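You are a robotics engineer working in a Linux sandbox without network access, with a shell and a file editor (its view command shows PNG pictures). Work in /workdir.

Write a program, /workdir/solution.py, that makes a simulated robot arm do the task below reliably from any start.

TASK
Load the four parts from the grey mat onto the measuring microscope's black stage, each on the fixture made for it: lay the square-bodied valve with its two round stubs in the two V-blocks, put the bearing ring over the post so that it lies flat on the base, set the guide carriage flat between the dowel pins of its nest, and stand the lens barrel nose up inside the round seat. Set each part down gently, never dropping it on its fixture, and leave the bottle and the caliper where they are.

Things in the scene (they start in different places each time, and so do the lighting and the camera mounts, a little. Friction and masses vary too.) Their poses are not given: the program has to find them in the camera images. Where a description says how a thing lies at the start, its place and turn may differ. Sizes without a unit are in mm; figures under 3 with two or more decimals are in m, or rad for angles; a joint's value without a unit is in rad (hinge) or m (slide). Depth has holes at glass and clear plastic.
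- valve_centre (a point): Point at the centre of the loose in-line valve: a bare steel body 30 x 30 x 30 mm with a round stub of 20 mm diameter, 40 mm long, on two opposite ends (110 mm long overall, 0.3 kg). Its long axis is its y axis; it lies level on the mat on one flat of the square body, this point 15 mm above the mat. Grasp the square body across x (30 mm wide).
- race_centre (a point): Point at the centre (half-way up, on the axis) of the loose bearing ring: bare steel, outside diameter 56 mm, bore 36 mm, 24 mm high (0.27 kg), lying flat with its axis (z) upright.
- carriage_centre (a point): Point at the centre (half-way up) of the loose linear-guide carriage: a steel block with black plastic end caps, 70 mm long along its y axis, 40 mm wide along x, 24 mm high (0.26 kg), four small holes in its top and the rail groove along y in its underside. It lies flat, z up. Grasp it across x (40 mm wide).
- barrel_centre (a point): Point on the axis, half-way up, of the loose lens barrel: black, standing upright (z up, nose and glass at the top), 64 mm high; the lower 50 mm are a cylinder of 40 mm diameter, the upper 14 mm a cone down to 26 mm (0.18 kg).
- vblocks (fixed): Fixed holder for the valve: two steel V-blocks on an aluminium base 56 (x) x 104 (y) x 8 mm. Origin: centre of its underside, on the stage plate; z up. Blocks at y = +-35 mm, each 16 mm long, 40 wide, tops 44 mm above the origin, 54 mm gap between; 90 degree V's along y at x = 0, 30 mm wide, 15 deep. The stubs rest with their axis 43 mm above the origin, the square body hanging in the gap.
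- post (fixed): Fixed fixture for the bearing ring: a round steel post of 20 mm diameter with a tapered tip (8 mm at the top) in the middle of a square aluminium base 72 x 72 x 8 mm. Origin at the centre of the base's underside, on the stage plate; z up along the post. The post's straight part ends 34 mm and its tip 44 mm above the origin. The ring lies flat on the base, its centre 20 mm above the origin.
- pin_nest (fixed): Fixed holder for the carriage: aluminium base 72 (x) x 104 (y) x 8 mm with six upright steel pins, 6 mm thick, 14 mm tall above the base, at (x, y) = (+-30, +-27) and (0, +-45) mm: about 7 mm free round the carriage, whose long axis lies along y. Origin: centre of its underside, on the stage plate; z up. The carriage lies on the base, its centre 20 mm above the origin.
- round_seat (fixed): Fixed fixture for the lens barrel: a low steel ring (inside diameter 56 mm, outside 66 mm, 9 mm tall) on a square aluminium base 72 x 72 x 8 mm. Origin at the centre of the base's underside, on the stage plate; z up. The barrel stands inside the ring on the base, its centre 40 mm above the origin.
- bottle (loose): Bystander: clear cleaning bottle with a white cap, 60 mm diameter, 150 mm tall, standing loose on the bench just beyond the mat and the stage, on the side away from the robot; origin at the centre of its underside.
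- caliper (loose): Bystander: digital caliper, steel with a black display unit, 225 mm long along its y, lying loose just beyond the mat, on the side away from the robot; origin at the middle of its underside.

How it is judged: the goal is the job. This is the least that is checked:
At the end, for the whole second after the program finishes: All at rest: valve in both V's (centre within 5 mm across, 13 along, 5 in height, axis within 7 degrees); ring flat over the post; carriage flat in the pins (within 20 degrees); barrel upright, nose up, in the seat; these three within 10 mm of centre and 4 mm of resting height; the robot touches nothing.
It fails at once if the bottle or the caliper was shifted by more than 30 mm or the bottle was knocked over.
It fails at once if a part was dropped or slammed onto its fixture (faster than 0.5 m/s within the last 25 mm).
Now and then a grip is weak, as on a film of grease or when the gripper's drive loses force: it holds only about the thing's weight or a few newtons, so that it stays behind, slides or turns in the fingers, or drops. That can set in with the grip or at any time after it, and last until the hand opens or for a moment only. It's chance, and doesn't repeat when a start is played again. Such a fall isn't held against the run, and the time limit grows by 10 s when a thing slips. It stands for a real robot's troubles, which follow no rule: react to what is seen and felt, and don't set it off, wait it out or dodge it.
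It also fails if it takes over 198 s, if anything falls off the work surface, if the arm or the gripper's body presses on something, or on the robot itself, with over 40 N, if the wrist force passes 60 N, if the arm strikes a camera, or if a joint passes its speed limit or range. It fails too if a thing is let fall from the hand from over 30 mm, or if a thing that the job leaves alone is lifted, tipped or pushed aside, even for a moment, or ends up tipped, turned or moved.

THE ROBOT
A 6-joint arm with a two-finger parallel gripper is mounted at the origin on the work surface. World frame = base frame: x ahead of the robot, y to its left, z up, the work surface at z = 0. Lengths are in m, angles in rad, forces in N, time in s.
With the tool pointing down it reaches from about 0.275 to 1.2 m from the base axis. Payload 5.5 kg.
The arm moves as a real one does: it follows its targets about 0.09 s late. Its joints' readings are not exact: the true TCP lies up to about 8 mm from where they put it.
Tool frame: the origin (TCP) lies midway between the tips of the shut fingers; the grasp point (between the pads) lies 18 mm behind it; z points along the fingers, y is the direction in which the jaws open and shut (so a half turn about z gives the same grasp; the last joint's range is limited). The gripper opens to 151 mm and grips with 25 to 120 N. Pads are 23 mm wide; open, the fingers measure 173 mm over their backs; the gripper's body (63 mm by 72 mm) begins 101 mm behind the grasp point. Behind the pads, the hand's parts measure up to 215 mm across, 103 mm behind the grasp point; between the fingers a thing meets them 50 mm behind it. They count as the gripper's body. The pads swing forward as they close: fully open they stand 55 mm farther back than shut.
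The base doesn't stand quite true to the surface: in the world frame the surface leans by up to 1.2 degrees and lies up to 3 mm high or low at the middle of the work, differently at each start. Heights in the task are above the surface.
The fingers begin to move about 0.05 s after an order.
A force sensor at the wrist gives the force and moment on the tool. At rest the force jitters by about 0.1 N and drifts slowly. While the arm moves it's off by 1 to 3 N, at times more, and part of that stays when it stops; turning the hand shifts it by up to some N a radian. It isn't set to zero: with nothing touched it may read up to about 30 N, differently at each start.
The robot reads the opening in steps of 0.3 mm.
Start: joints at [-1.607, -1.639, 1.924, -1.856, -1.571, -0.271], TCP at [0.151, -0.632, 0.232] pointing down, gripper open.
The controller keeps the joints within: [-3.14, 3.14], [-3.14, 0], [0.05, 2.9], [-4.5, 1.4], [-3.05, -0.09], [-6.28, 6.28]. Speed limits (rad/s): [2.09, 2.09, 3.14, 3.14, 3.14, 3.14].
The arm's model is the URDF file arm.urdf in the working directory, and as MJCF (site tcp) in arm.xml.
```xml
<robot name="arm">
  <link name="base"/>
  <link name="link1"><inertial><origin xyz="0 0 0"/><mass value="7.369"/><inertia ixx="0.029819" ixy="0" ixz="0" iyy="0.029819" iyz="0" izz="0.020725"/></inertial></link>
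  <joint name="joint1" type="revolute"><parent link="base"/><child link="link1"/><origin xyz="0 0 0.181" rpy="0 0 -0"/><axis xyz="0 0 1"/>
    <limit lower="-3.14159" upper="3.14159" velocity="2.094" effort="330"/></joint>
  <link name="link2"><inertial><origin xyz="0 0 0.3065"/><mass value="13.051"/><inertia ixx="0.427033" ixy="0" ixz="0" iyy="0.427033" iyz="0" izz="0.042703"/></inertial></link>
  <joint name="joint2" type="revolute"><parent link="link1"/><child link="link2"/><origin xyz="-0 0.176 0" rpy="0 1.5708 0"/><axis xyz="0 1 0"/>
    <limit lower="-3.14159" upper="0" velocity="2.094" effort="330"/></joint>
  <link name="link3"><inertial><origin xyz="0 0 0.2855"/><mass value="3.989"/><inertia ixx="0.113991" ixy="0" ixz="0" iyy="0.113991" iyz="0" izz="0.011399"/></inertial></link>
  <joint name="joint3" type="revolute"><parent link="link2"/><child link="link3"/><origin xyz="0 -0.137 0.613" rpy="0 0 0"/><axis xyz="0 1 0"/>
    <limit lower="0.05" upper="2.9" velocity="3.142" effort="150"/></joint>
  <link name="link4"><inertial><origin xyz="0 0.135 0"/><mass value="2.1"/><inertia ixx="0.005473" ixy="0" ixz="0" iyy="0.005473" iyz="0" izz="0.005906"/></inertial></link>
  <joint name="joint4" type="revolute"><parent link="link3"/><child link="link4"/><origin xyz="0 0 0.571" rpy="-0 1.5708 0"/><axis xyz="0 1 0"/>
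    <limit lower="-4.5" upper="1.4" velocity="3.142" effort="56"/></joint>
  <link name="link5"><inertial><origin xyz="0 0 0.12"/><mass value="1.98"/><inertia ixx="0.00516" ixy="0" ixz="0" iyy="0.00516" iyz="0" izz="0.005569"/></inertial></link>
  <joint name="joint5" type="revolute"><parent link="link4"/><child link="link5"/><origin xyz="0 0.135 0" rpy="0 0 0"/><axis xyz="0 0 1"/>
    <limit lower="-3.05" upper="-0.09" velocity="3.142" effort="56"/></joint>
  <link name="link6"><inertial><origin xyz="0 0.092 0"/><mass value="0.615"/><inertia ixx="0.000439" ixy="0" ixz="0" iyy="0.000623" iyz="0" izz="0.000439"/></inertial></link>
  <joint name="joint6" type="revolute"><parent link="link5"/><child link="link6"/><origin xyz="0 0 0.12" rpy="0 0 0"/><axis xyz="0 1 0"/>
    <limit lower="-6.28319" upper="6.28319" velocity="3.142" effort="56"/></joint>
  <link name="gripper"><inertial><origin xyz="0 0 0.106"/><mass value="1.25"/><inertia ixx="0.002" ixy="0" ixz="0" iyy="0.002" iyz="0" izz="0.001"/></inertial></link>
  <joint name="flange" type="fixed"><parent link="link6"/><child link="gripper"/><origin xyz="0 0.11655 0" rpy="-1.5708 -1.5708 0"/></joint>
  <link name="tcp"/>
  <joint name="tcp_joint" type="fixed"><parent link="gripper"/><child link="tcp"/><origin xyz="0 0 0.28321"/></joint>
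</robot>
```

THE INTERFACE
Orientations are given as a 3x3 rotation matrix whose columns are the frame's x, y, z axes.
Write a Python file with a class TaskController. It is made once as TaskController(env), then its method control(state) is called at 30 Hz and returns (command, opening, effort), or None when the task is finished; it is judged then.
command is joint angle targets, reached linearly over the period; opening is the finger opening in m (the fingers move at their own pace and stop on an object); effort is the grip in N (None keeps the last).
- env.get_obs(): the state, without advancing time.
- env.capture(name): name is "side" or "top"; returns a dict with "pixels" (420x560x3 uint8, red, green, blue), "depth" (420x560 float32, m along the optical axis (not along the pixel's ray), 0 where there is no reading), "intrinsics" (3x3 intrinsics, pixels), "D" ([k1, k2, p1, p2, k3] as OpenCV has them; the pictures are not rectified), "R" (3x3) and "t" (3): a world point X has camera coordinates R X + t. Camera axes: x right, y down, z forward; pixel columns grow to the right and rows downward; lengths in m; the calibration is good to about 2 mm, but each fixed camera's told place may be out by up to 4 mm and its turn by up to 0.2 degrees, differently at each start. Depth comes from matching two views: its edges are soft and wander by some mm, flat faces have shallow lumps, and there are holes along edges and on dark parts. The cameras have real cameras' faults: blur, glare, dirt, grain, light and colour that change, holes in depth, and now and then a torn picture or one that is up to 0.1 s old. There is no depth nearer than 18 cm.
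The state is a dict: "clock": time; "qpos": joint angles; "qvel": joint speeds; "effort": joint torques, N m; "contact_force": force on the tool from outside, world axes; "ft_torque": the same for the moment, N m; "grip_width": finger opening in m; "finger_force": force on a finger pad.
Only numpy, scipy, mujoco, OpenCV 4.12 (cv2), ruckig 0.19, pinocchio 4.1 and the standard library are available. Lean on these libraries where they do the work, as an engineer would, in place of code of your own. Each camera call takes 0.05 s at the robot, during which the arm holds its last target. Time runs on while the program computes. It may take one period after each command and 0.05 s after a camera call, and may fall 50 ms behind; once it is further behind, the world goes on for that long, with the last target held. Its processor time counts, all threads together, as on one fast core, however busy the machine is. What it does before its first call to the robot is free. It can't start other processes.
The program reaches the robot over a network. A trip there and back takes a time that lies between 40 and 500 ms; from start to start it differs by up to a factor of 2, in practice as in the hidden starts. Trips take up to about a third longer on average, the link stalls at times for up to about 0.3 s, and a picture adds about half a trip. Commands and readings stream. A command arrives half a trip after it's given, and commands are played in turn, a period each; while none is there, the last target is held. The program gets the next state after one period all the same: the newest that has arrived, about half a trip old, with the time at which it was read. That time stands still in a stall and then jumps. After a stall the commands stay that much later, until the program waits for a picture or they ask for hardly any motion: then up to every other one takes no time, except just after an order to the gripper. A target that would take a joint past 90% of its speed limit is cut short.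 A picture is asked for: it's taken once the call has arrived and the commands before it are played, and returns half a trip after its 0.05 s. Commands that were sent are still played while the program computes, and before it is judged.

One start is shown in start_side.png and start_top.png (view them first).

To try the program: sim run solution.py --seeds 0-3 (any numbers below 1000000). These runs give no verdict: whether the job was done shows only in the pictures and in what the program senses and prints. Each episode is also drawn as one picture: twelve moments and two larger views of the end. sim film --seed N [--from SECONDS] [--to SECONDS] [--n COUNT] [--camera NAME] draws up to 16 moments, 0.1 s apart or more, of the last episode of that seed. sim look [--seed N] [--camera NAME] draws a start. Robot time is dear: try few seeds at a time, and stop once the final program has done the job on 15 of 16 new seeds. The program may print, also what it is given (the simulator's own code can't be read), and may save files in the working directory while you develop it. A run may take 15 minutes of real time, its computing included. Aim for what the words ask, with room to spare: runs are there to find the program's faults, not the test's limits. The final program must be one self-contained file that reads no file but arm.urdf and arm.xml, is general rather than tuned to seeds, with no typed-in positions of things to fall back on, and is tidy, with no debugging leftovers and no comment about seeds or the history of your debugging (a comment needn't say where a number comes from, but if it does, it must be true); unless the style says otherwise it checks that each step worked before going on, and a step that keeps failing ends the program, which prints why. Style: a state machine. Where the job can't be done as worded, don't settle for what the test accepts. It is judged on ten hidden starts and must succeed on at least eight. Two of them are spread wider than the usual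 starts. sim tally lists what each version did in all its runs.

```bash
cd /workdir; ls -la; cat arm.xml; sim --help; nproc; python3 -c "import sys; print(sys.version)"; pip list 2>/dev/null
```

View /workdir/start_side.png

View /workdir/start_top.png

```text
total 604
drwxr-xr-x  3 agent agent   4096 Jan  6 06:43 .
drwxr-xr-x 23 root  root    4096 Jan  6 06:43 ..
-rw-r--r--  1 agent agent   2863 Jan  1  1970 arm.urdf
-rw-r--r--  1 agent agent   1917 Jan  1  1970 arm.xml
drwxr-xr-x  2 agent agent   4096 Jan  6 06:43 pics
-rw-r--r--  1 agent agent 339403 Jan  1  1970 start_side.png
-rw-r--r--  1 agent agent 255665 Jan  1  1970 start_top.png
<mujoco model="arm">
  <compiler angle="radian" eulerseq="XYZ"/>
  <worldbody>
    <body name="link1" pos="0 0 0.181" euler="0 0 -0">
      <joint name="joint1" axis="0 0 1" range="-3.14159 3.14159" armature="7.42"/>
      <inertial pos="0 0 0" mass="7.369" fullinertia="0.029819 0.029819 0.020725 0 0 0"/>
      <body name="link2" pos="-0 0.176 0" euler="0 1.5708 0">
        <joint name="joint2" axis="0 1 0" range="-3.14159 0" armature="7.43"/>
        <inertial pos="0 0 0.3065" mass="13.051" fullinertia="0.427033 0.427033 0.042703 0 0 0"/>
        <body name="link3" pos="0 -0.137 0.613" euler="0 0 0">
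          <joint name="joint3" axis="0 1 0" range="0.05 2.9" armature="2.79"/>
          <inertial pos="0 0 0.2855" mass="3.989" fullinertia="0.113991 0.113991 0.011399 0 0 0"/>
          <body name="link4" pos="0 0 0.571" euler="-0 1.5708 0">
            <joint name="joint4" axis="0 1 0" range="-4.5 1.4" armature="0.85"/>
            <inertial pos="0 0.135 0" mass="2.1" fullinertia="0.005473 0.005473 0.005906 0 0 0"/>
            <body name="link5" pos="0 0.135 0" euler="0 0 0">
              <joint name="joint5" axis="0 0 1" range="-3.05 -0.09" armature="0.842"/>
              <inertial pos="0 0 0.12" mass="1.98" fullinertia="0.00516 0.00516 0.005569 0 0 0"/>
              <body name="link6" pos="0 0 0.12" euler="0 0 0">
                <joint name="joint6" axis="0 1 0" range="-6.28319 6.28319" armature="0.833"/>
                <inertial pos="0 0.092 0" mass="0.615" fullinertia="0.000439 0.000623 0.000439 0 0 0"/>
                <body name="gripper" pos="0 0.11655 0" euler="-1.5708 -1.5708 0">
                  <inertial pos="0 0 0.106" mass="1.25" diaginertia="0.002 0.002 0.001"/>
                  <site name="tcp" pos="0 0 0.28321"/>
                </body>
              </body>
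            </body>
          </body>
        </body>
      </body>
    </body>
  </worldbody>
</mujoco>usage: sim [-h] {run,look,film,tally} ...

positional arguments:
  {run,look,film,tally}

options:
  -h, --help            show this help message and exit
4
3.13.15 (main, Aug  5 2026, 12:25:43) [GCC 15.3.0]
```

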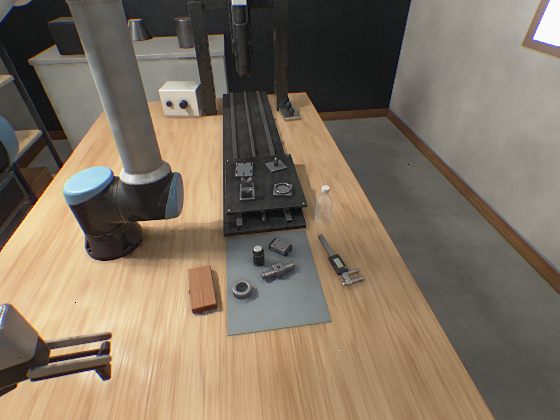

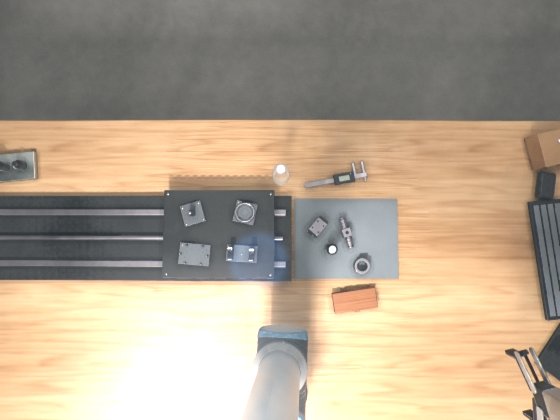

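```bash
cd /workdir; sim run --help; sim look --help; sim film --help; sim tally --help; ls pics; python3 -c "import cv2,mujoco,scipy,ruckig,pinocchio;print('ok')"; python3 -c "import matplotlib"
```

```text
usage: sim run [-h] [--seeds SEEDS] [--film] program

positional arguments:
  program

options:
  -h, --help     show this help message and exit
  --seeds SEEDS
  --film
usage: sim look [-h] [--seed SEED] [--camera CAMERA]

options:
  -h, --help       show this help message and exit
  --seed SEED
  --camera CAMERA
usage: sim film [-h] [--seed SEED] [--from START] [--to STOP] [--n N]
                [--camera CAMERA]

options:
  -h, --help       show this help message and exit
  --seed SEED
  --from START
  --to STOP
  --n N
  --camera CAMERA
usage: sim tally [-h] [program]

positional arguments:
  program

options:
  -h, --help  show this help message and exit
ok
Traceback (most recent call last):
  File "<string>", line 1, in <module>
    import matplotlib
ModuleNotFoundError: No module named 'matplotlib'
```

```bash
cd /workdir; mkdir -p dev data; cat > dev/cap.py <<'E'
import numpy as np, pickle, time, os
class TaskController:
    def __init__(s, env):
        s.env=env; s.n=0
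    def control(s, st):
        if s.n==0:
            print(st)
            fr=[]
            for i in range(4):
                for c in ("top","side"):
                    f=s.env.capture(c); f=dict(f); f['name']=c; fr.append(f)
                    print(c, s.env.get_obs()['clock'], end='; ')
            k=0
            while os.path.exists(f'/workdir/data/cap{k}.pkl'): k+=1
            pickle.dump(fr,open(f'/workdir/data/cap{k}.pkl','wb'))
            print('saved',k,list(fr[0].keys()))
            for f in fr[:2]: print(f['intrinsics'],f['D'],f['R'],f['t'],-f['R'].T@f['t'])
        s.n+=1
        if s.n>3: return None
        return st['qpos'],0.151,None
E
sim run dev/cap.py --seeds 0-5; ls data pics
```

```text
seed 0: ran (4.24 s)
  peaks (forces smoothed over 0.04 s; joint_speed as a share of its limit): {'wrist_N': 0.04, 'joint_speed': 0.0}
  printed:
    {'clock': 0.0, 'qpos': array([-1.60703053, -1.63871689,  1.92425866, -1.85628833, -1.57079905,
           -0.27107932]), 'qvel': array([ 1.21607272e-03, -7.14766193e-04, -2.57793398e-03, -1.07639743e-03,
           -2.41947730e-03,  9.50140641e-05]), 'effort': array([-3.07124858e-01, -3.91243769e+01, -4.74842561e+01, -4.63215200e+00,
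            5.07808711e-03,  1.28867405e-02]), 'contact_force': array([ 2.7407283 ,  5.1260526 , -8.57710332]), 'ft_torque': array([ 0.18163735, -0.01053793,  0.05227366]), 'finger_force': 0.0, 'grip_width': 0.150788}
    top 0.225; side 0.5833; top 0.9083; side 1.2083; top 1.5833; side 1.9583; top 2.275; side 2.6167; saved 1 ['pixels', 'depth', 'intrinsics', 'D', 'R', 't', 'name']
    [[342.5275    0.      281.66125]
     [  0.      342.1425  211.5825 ]
     [  0.        0.        1.     ]] [-0.05175  0.06278  0.00049  0.00097 -0.02126] [[-0.00593418 -0.99994374 -0.00879234]
     [-0.9973068   0.00656084 -0.07304856]
     [ 0.07310214  0.00833518 -0.99728963]] [-3.75016011e-04  6.15644260e-01  1.16424382e+00] [ 0.52887527 -0.01411832  1.20605691]
    [[320.4075    0.      281.24125]
     [  0.      320.45125 205.6675 ]
     [  0.        0.        1.     ]] [-0.03299  0.0374   0.00034 -0.00014 -0.01302] [[ 0.98589814 -0.16725496  0.00553524]
     [-0.09985159 -0.61448277 -0.78258583]
     [ 0.13429267  0.77099721 -0.62251809]] [-0.60762868  0.11347982  1.10152787] [ 0.462464   -0.88117243  0.7778921 ]
seed 1: ran (4.87 s)
  peaks (forces smoothed over 0.04 s; joint_speed as a share of its limit): {'wrist_N': 0.04, 'joint_speed': 0.0}
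  printed:
    {'clock': 0.0, 'qpos': array([-1.60699342, -1.63868287,  1.92420674, -1.85632524, -1.57078882,
           -0.27098142]), 'qvel': array([-0.00021582,  0.00055266, -0.00152197, -0.0006957 ,  0.00373549,
            0.00214605]), 'effort': array([ 7.73209817e-01, -4.02318713e+01, -4.72678398e+01, -4.58738474e+00,
            9.03918401e-02,  3.03256711e-02]), 'contact_force': array([ 0.72422606, -4.98779378, -2.21444658]), 'ft_torque': array([ 0.01753163, -0.00205329,  0.01815318]), 'finger_force': 0.0, 'grip_width': 0.150788}
    top 0.275; side 0.7417; top 1.1; side 1.5417; top 1.9417; side 2.4; top 2.8167; side 3.225; saved 2 ['pixels', 'depth', 'intrinsics', 'D', 'R', 't', 'name']
    [[342.5275    0.      281.66125]
     [  0.      342.1425  211.5825 ]
     [  0.        0.        1.     ]] [-0.05175  0.06278  0.00049  0.00097 -0.02126] [[-0.02052964 -0.99978802  0.00156786]
     [-0.9976356   0.02038251 -0.06563362]
     [ 0.06558775 -0.00291159 -0.99784256]] [0.01916544 0.61200946 1.19049041] [0.5328743  0.0101533  1.22806034]
    [[320.4075    0.      281.24125]
     [  0.      320.45125 205.6675 ]
     [  0.        0.        1.     ]] [-0.03299  0.0374   0.00034 -0.00014 -0.01302] [[ 0.98144303 -0.18811709 -0.037169  ]
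     [-0.14914789 -0.62706993 -0.76455099]
     [ 0.12051755  0.75590692 -0.64349068]] [-0.597125    0.14778237  1.1073376 ] [ 0.47463199 -0.85670368  0.80335404]
seed 2: ran (5.34 s)
  peaks (forces smoothed over 0.04 s; joint_speed as a share of its limit): {'wrist_N': 0.05, 'joint_speed': 0.0}
  printed:
    {'clock': 0.0, 'qpos': array([-1.60694338, -1.63868153,  1.92423063, -1.8562919 , -1.57082905,
           -0.27095159]), 'qvel': array([-0.00085011, -0.00100215,  0.00147948,  0.00087492,  0.00142708,
           -0.00184001]), 'effort': array([-5.53950856e-01, -3.89498759e+01, -4.75280688e+01, -4.64153854e+00,
           -3.77831203e-03, -2.36255671e-02]), 'contact_force': array([-0.20618337, -1.8176378 , -7.38751127]), 'ft_torque': array([ 0.02974205, -0.11311871,  0.02772979]), 'finger_force': 0.0, 'grip_width': 0.150788}
    top 0.3333; side 0.8; top 1.325; side 1.8; top 2.2583; side 2.7083; top 3.2083; side 3.6667; saved 3 ['pixels', 'depth', 'intrinsics', 'D', 'R', 't', 'name']
    [[342.5275    0.      281.66125]
     [  0.      342.1425  211.5825 ]
     [  0.        0.        1.     ]] [-0.05175  0.06278  0.00049  0.00097 -0.02126] [[ 0.0124281  -0.9998433   0.01260618]
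     [-0.99667754 -0.01340167 -0.08033853]
     [ 0.08049489 -0.01156584 -0.99668792]] [-0.01279448  0.61499618  1.18506496] [0.51772023 0.00915577 1.2307091 ]
    [[320.4075    0.      281.24125]
     [  0.      320.45125 205.6675 ]
     [  0.        0.        1.     ]] [-0.03299  0.0374   0.00034 -0.00014 -0.01302] [[ 0.98224168 -0.18736466  0.00978552]
     [-0.11415908 -0.63823057 -0.76133399]
     [ 0.1488925   0.74669687 -0.64828605]] [-0.61727653  0.11442621  1.10410015] [ 0.4549853  -0.86705363  0.80892966]
seed 3: ran (5.14 s)
  peaks (forces smoothed over 0.04 s; joint_speed as a share of its limit): {'wrist_N': 0.04, 'joint_speed': 0.0}
  printed:
    {'clock': 0.0, 'qpos': array([-1.60697954, -1.63868825,  1.92419353, -1.85629578, -1.57073872,
           -0.27100114]), 'qvel': array([-0.00093617,  0.00137207,  0.00114787,  0.00015665,  0.00045025,
           -0.00123323]), 'effort': array([-9.91153238e-01, -3.96248177e+01, -4.74113544e+01, -4.58103870e+00,
           -4.04048293e-02, -4.72184496e-03]), 'contact_force': array([2.45022564, 0.06175053, 0.36867594]), 'ft_torque': array([-0.00627505, -0.03054058,  0.02364907]), 'finger_force': 0.0, 'grip_width': 0.150788}
    top 0.3167; side 0.7583; top 1.25; side 1.675; top 2.1167; side 2.5417; top 2.9833; side 3.4417; saved 0 ['pixels', 'depth', 'intrinsics', 'D', 'R', 't', 'name']
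    [[342.5275    0.      281.66125]
     [  0.      342.1425  211.5825 ]
     [  0.        0.        1.     ]] [-0.05175  0.06278  0.00049  0.00097 -0.02126] [[ 0.02358465 -0.99960426 -0.01533233]
     [-0.99739173 -0.02248041 -0.06858838]
     [ 0.06821656  0.01690997 -0.99752722]] [0.00977239 0.59484027 1.18858339] [0.51197722 0.00304187 1.22659325]
    [[320.4075    0.      281.24125]
     [  0.      320.45125 205.6675 ]
     [  0.        0.        1.     ]] [-0.03299  0.0374   0.00034 -0.00014 -0.01302] [[ 0.98357476 -0.17853986  0.02653702]
     [-0.09209129 -0.62280889 -0.77693519]
     [ 0.15524139  0.76173001 -0.62902106]] [-0.59250693  0.10813912  1.07199553] [ 0.42631545 -0.85500727  0.77404822]
seed 4: ran (5.41 s)
  peaks (forces smoothed over 0.04 s; joint_speed as a share of its limit): {'wrist_N': 0.05, 'joint_speed': 0.0}
  printed:
    {'clock': 0.0, 'qpos': array([-1.60698484, -1.63868127,  1.92422022, -1.85626634, -1.57078091,
           -0.27100351]), 'qvel': array([-7.80502688e-05,  6.51121974e-04, -5.75123224e-04, -1.20389300e-03,
           -9.35104461e-04,  4.76275227e-04]), 'effort': array([ 6.40834247e-01, -4.04745181e+01, -4.72604017e+01, -4.57310794e+00,
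            1.31238664e-02, -1.76962544e-02]), 'contact_force': array([-6.17926258, -0.58195678, -1.83169369]), 'ft_torque': array([-0.03011919,  0.17142188,  0.05523627]), 'finger_force': 0.0, 'grip_width': 0.150788}
    top 0.3667; side 0.825; top 1.2667; side 1.775; top 2.25; side 2.7667; top 3.225; side 3.6917; saved 5 ['pixels', 'depth', 'intrinsics', 'D', 'R', 't', 'name']
    [[342.5275    0.      281.66125]
     [  0.      342.1425  211.5825 ]
     [  0.        0.        1.     ]] [-0.05175  0.06278  0.00049  0.00097 -0.02126] [[ 0.01445491 -0.99980502 -0.01345315]
     [-0.99698335 -0.01338538 -0.07645278]
     [ 0.07625779  0.01451769 -0.99698244]] [0.01005008 0.62181222 1.18867641] [5.29145323e-01 1.11447830e-03 1.23276399e+00]
    [[320.4075    0.      281.24125]
     [  0.      320.45125 205.6675 ]
     [  0.        0.        1.     ]] [-0.03299  0.0374   0.00034 -0.00014 -0.01302] [[ 0.99211006 -0.12489152 -0.01094218]
     [-0.08893712 -0.63959951 -0.7635461 ]
     [ 0.08836182  0.75849494 -0.6456606 ]] [-0.58372335  0.10667223  1.15702525] [ 0.48636807 -0.88227238  0.82210759]
seed 5: ran (4.24 s)
  peaks (forces smoothed over 0.04 s; joint_speed as a share of its limit): {'wrist_N': 0.05, 'joint_speed': 0.0}
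  printed:
    {'clock': 0.0, 'qpos': array([-1.60697667, -1.63872063,  1.92421069, -1.85635286, -1.57077371,
           -0.2710502 ]), 'qvel': array([ 3.56820736e-04,  2.32530002e-03, -1.72438984e-03, -1.08630745e-03,
           -7.70242890e-04, -1.80338329e-07]), 'effort': array([-5.04940274e-01, -3.87707204e+01, -4.76132735e+01, -4.62300522e+00,
           -2.87169924e-02,  1.49316547e-02]), 'contact_force': array([ 1.11409253, -6.00782629, -1.19601676]), 'ft_torque': array([-0.41243025, -0.03864842, -0.19548201]), 'finger_force': 0.0, 'grip_width': 0.150788}
    top 0.4417; side 0.7417; top 1.0667; side 1.375; top 1.6583; side 1.9833; top 2.3083; side 2.6417; saved 4 ['pixels', 'depth', 'intrinsics', 'D', 'R', 't', 'name']
    [[342.5275    0.      281.66125]
     [  0.      342.1425  211.5825 ]
     [  0.        0.        1.     ]] [-0.05175  0.06278  0.00049  0.00097 -0.02126] [[-1.47866049e-02 -9.99890648e-01  2.20789202e-04]
     [-9.97651897e-01  1.47387289e-02 -6.68839466e-02]
     [ 6.68733786e-02 -1.20925726e-03 -9.97760737e-01]] [0.00727439 0.60382785 1.17832641] [ 5.23718894e-01 -2.01158428e-04  1.21607261e+00]
    [[320.4075    0.      281.24125]
     [  0.      320.45125 205.6675 ]
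     [  0.        0.        1.     ]] [-0.03299  0.0374   0.00034 -0.00014 -0.01302] [[ 0.9803663  -0.19571567 -0.02402687]
     [-0.13941721 -0.601822   -0.78636704]
     [ 0.13944445  0.77427751 -0.61729214]] [-0.58839316  0.15540835  1.10034581] [ 0.4450703  -0.8736026   0.78730558]
seed 0 drawn, picture: /workdir/pics/film_6_0.png
seed 1 drawn, picture: /workdir/pics/film_6_1.png
seed 2 drawn, picture: /workdir/pics/film_6_2.png
seed 3 drawn, picture: /workdir/pics/film_6_3.png
seed 4 drawn, picture: /workdir/pics/film_6_4.png
seed 5 drawn, picture: /workdir/pics/film_6_5.png
6 run
data:
cap0.pkl
cap1.pkl
cap2.pkl
cap3.pkl
cap4.pkl
cap5.pkl

pics:
film_6_0.png
film_6_1.png
film_6_2.png
film_6_3.png
film_6_4.png
film_6_5.png
```

```bash
cd /workdir; cat > dev/view.py <<'E'
import pickle,numpy as np,cv2,sys
def pts(f):
    h,w=f['depth'].shape
    u,v=np.meshgrid(np.arange(w),np.arange(h))
    n=cv2.undistortPoints(np.stack([u,v],-1).reshape(-1,1,2).astype(np.float64),f['intrinsics'],np.array(f['D'])).reshape(h,w,2)
    c=np.concatenate([n,np.ones((h,w,1))],-1)*f['depth'][...,None]
    return (c-f['t'])@f['R']
for k in range(6):
    fr=pickle.load(open(f'data/cap{k}.pkl','rb'))
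    rows=[]
    for c,box in(('top',(140,160,420,310)),('side',(150,140,430,340))):
        fs=[f for f in fr if f['name']==c]
        f=fs[0]; x0,y0,x1,y1=box
        if c=='side': x0,x1=190,380
        im=f['pixels'][y0:y1,x0:x1,::-1]
        z=pts(f)[y0:y1,x0:x1,2]
        zz=cv2.applyColorMap(np.clip((z+.01)/.14*255,0,255).astype(np.uint8),cv2.COLORMAP_TURBO); zz[f['depth'][y0:y1,x0:x1]==0]=0
        if c=='top':
            r=np.vstack([cv2.resize(a,None,fx=4,fy=4,interpolation=i) for a,i in((im,cv2.INTER_CUBIC),(zz,0))])
        else:
            r=np.vstack([cv2.resize(a,None,fx=3,fy=3,interpolation=i) for a,i in((im,cv2.INTER_CUBIC),(zz,0))])
        rows.append(r)
    cv2.imwrite(f'pics/v{k}.png',np.hstack(rows))
E
python3 dev/view.py
```

View /workdir/pics/v0.png

View /workdir/pics/v2.png

View /workdir/pics/film_6_0.png

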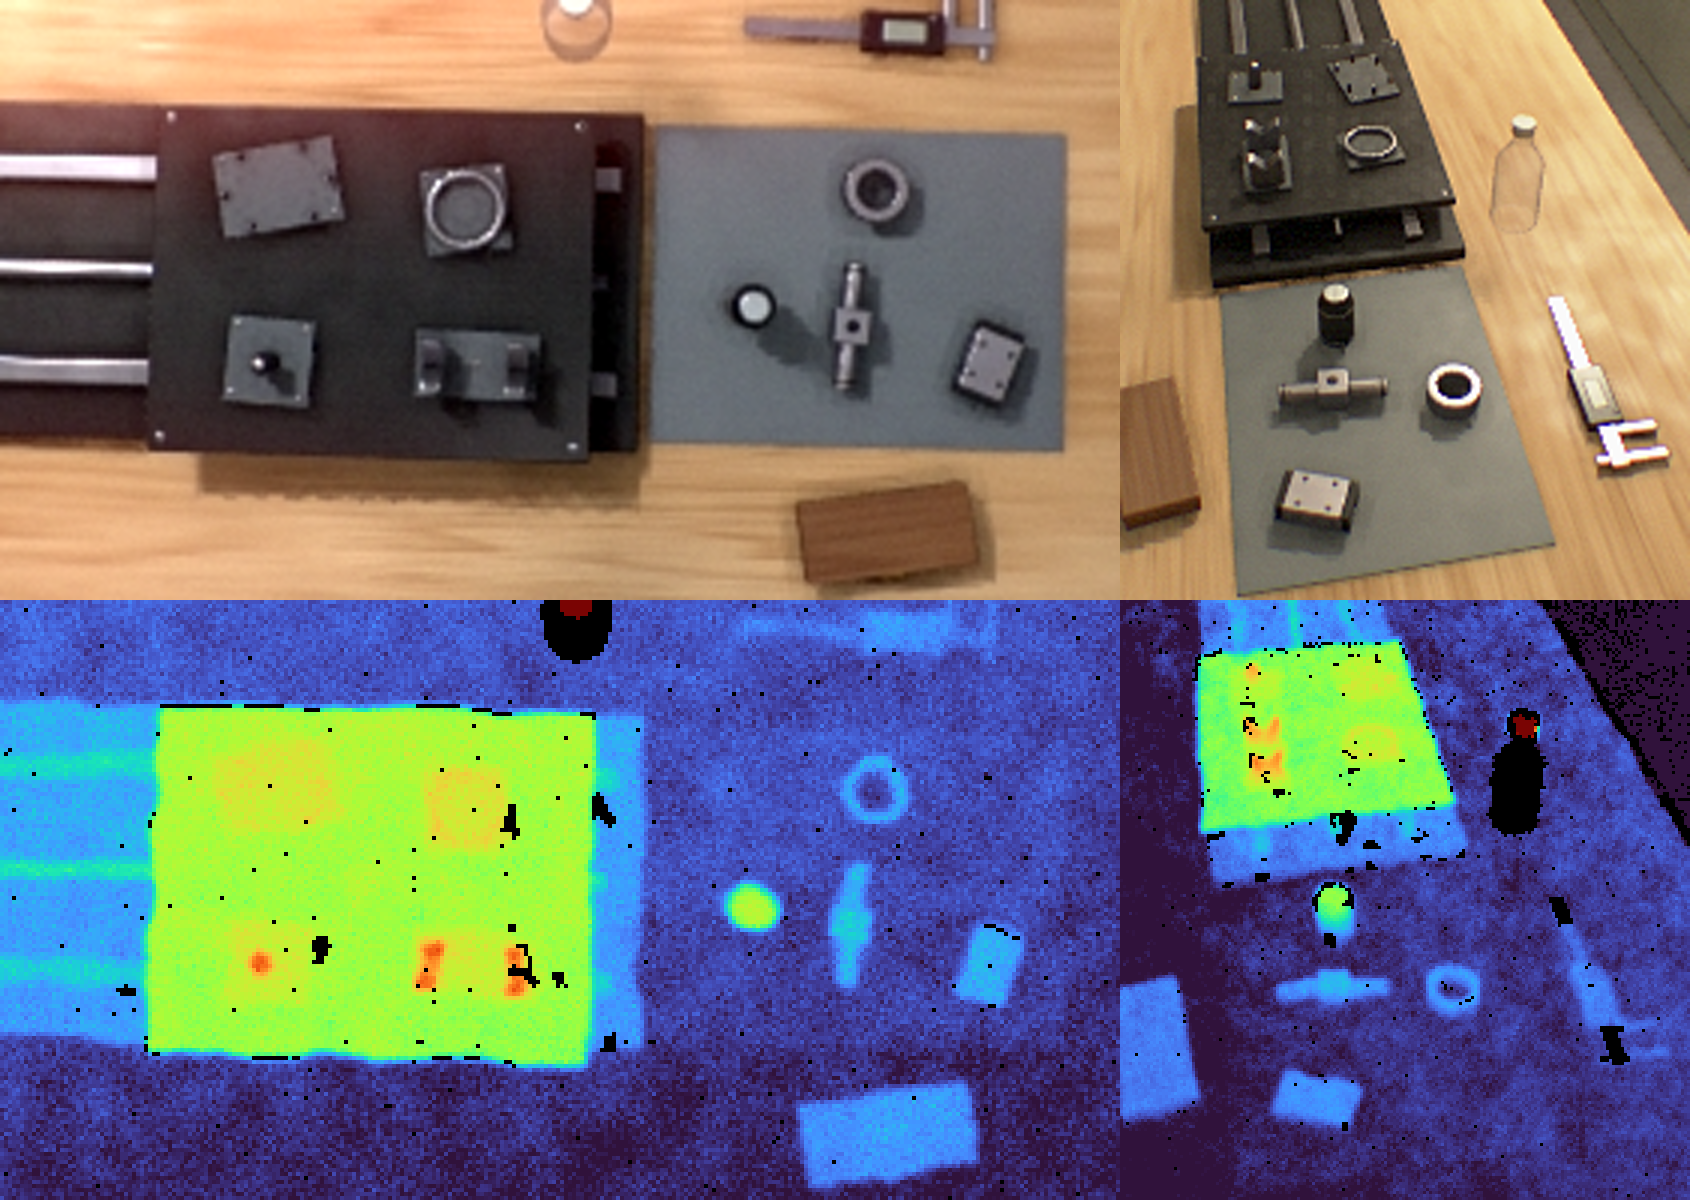

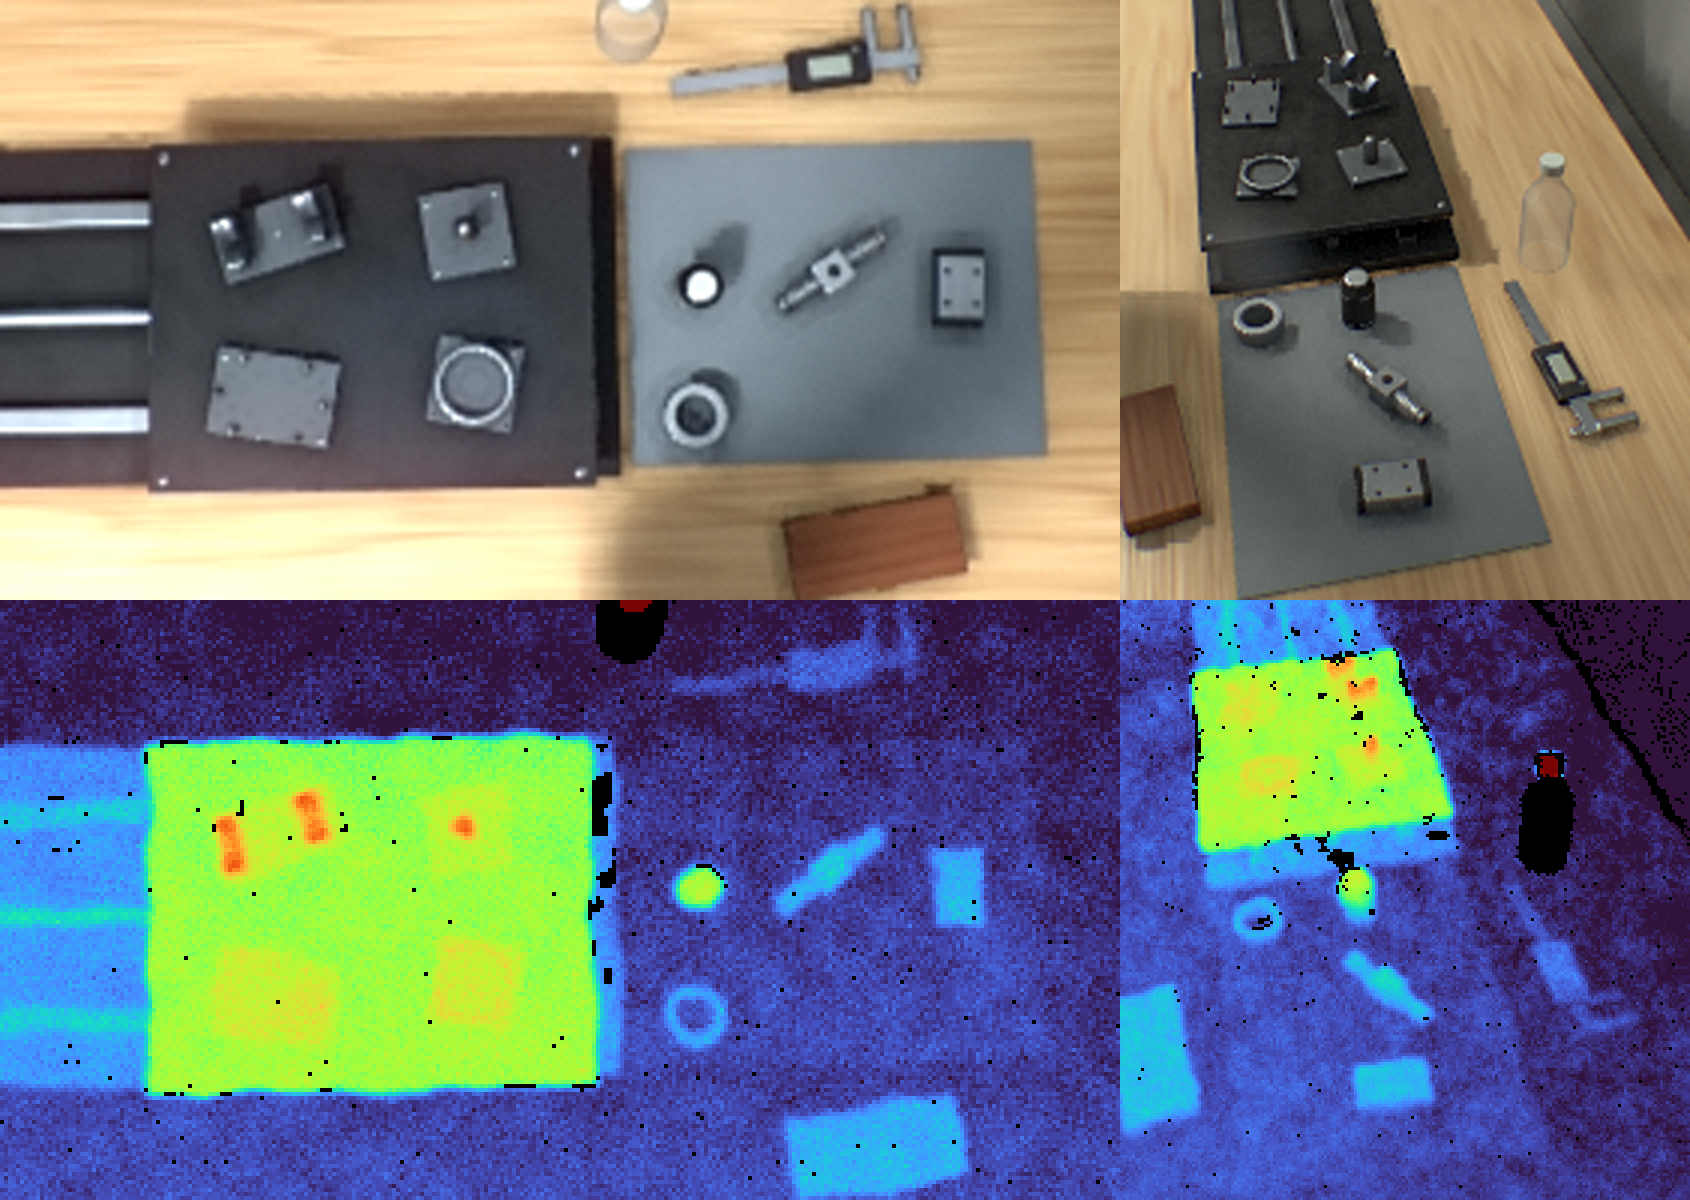

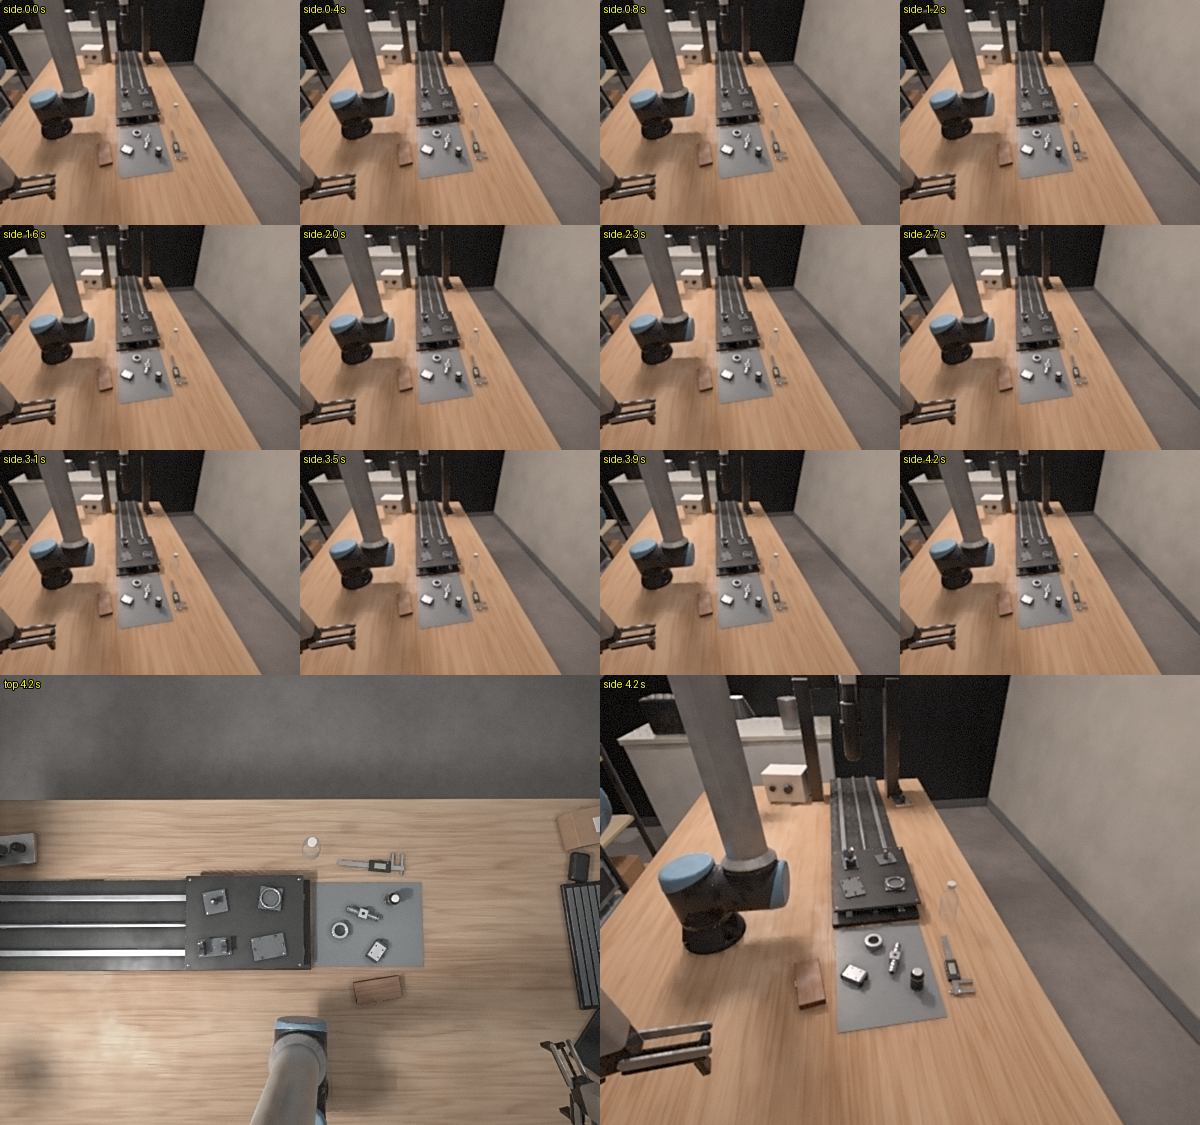

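```bash
cd /workdir; cat > dev/view2.py <<'E'
import pickle,numpy as np,cv2,sys
sys.path.insert(0,'dev')
def pts(f,d=None):
    h,w=f['depth'].shape
    u,v=np.meshgrid(np.arange(w),np.arange(h))
    n=cv2.undistortPoints(np.stack([u,v],-1).reshape(-1,1,2).astype(np.float64),f['intrinsics'],np.array(f['D'])).reshape(h,w,2)
    c=np.concatenate([n,np.ones((h,w,1))],-1)*(f['depth'] if d is None else d)[...,None]
    return (c-f['t'])@f['R']
rows=[]
for k in range(6):
    fr=[f for f in pickle.load(open(f'data/cap{k}.pkl','rb')) if f['name']=='top']
    x0,y0,x1,y1=(150,175,420,295)
    im=np.mean([f['pixels'] for f in fr],0).astype(np.uint8)[y0:y1,x0:x1,::-1]
    D=np.array([np.where(f['depth']>0,f['depth'],np.nan) for f in fr])
    d=np.nanmean(D,0)
    P=pts(fr[0],d)
    z=P[y0:y1,x0:x1,2]
    zs=z[z>.055]; zs=zs[zs<.085]
    print(k,'temporal sd',np.nanmedian(np.nanstd(D,0,ddof=1)[y0:y1,x0:x1]),'stage',np.median(zs),'table',np.median(z[z<.015]), [round(float(np.nanmean((D[i]-d)[y0:y1,x0:x1])),5) for i in range(4)], [f['pixels'][y0:y1,x0:x1].mean().round(1) for f in fr])
    zz=cv2.applyColorMap(np.clip(np.nan_to_num(z+.01)/.14*255,0,255).astype(np.uint8),cv2.COLORMAP_TURBO)
    rows.append(np.hstack([cv2.resize(a,None,fx=3,fy=3,interpolation=i) for a,i in((im,cv2.INTER_CUBIC),(zz,0))]))
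cv2.imwrite('pics/a.png',np.vstack(rows[:3]));cv2.imwrite('pics/b.png',np.vstack(rows[3:]))
E
python3 dev/view2.py 2>&1 | grep -v Warn
```

View /workdir/pics/a.png

View /workdir/pics/b.png

```text
  d=np.nanmean(D,0)
  var = nanvar(a, axis=axis, dtype=dtype, out=out, ddof=ddof,
0 temporal sd 0.0022499594 stage 0.061613130788428117 table -0.0003605133382918325 [1e-05, 4e-05, -0.0, -6e-05] [np.float64(99.3), np.float64(99.1), np.float64(99.2), np.float64(99.2)]
1 temporal sd 0.0021962957 stage 0.06631375617957777 table 0.0014035321668470274 [7e-05, -1e-05, -5e-05, -1e-05] [np.float64(120.5), np.float64(119.5), np.float64(119.5), np.float64(124.0)]
2 temporal sd 0.002269262 stage 0.0598008305777772 table -0.0022602503165785547 [8e-05, 3e-05, -1e-05, -0.0001] [np.float64(121.1), np.float64(123.0), np.float64(122.7), np.float64(123.0)]
3 temporal sd 0.0022556032 stage 0.06683097107868609 table -8.91331536712633e-05 [-1e-05, 9e-05, -5e-05, -3e-05] [np.float64(78.9), np.float64(78.5), np.float64(78.5), np.float64(80.1)]
4 temporal sd 0.0022423456 stage 0.06508302077853943 table -0.0029760323883594522 [-1e-05, 2e-05, -1e-05, -0.0] [np.float64(140.9), np.float64(140.7), np.float64(145.9), np.float64(145.9)]
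5 temporal sd 0.002266461 stage 0.0604043457758388 table 9.560049564332913e-05 [6e-05, 1e-05, -4e-05, -3e-05] [np.float64(98.6), np.float64(96.9), np.float64(97.8), np.float64(97.2)]
```

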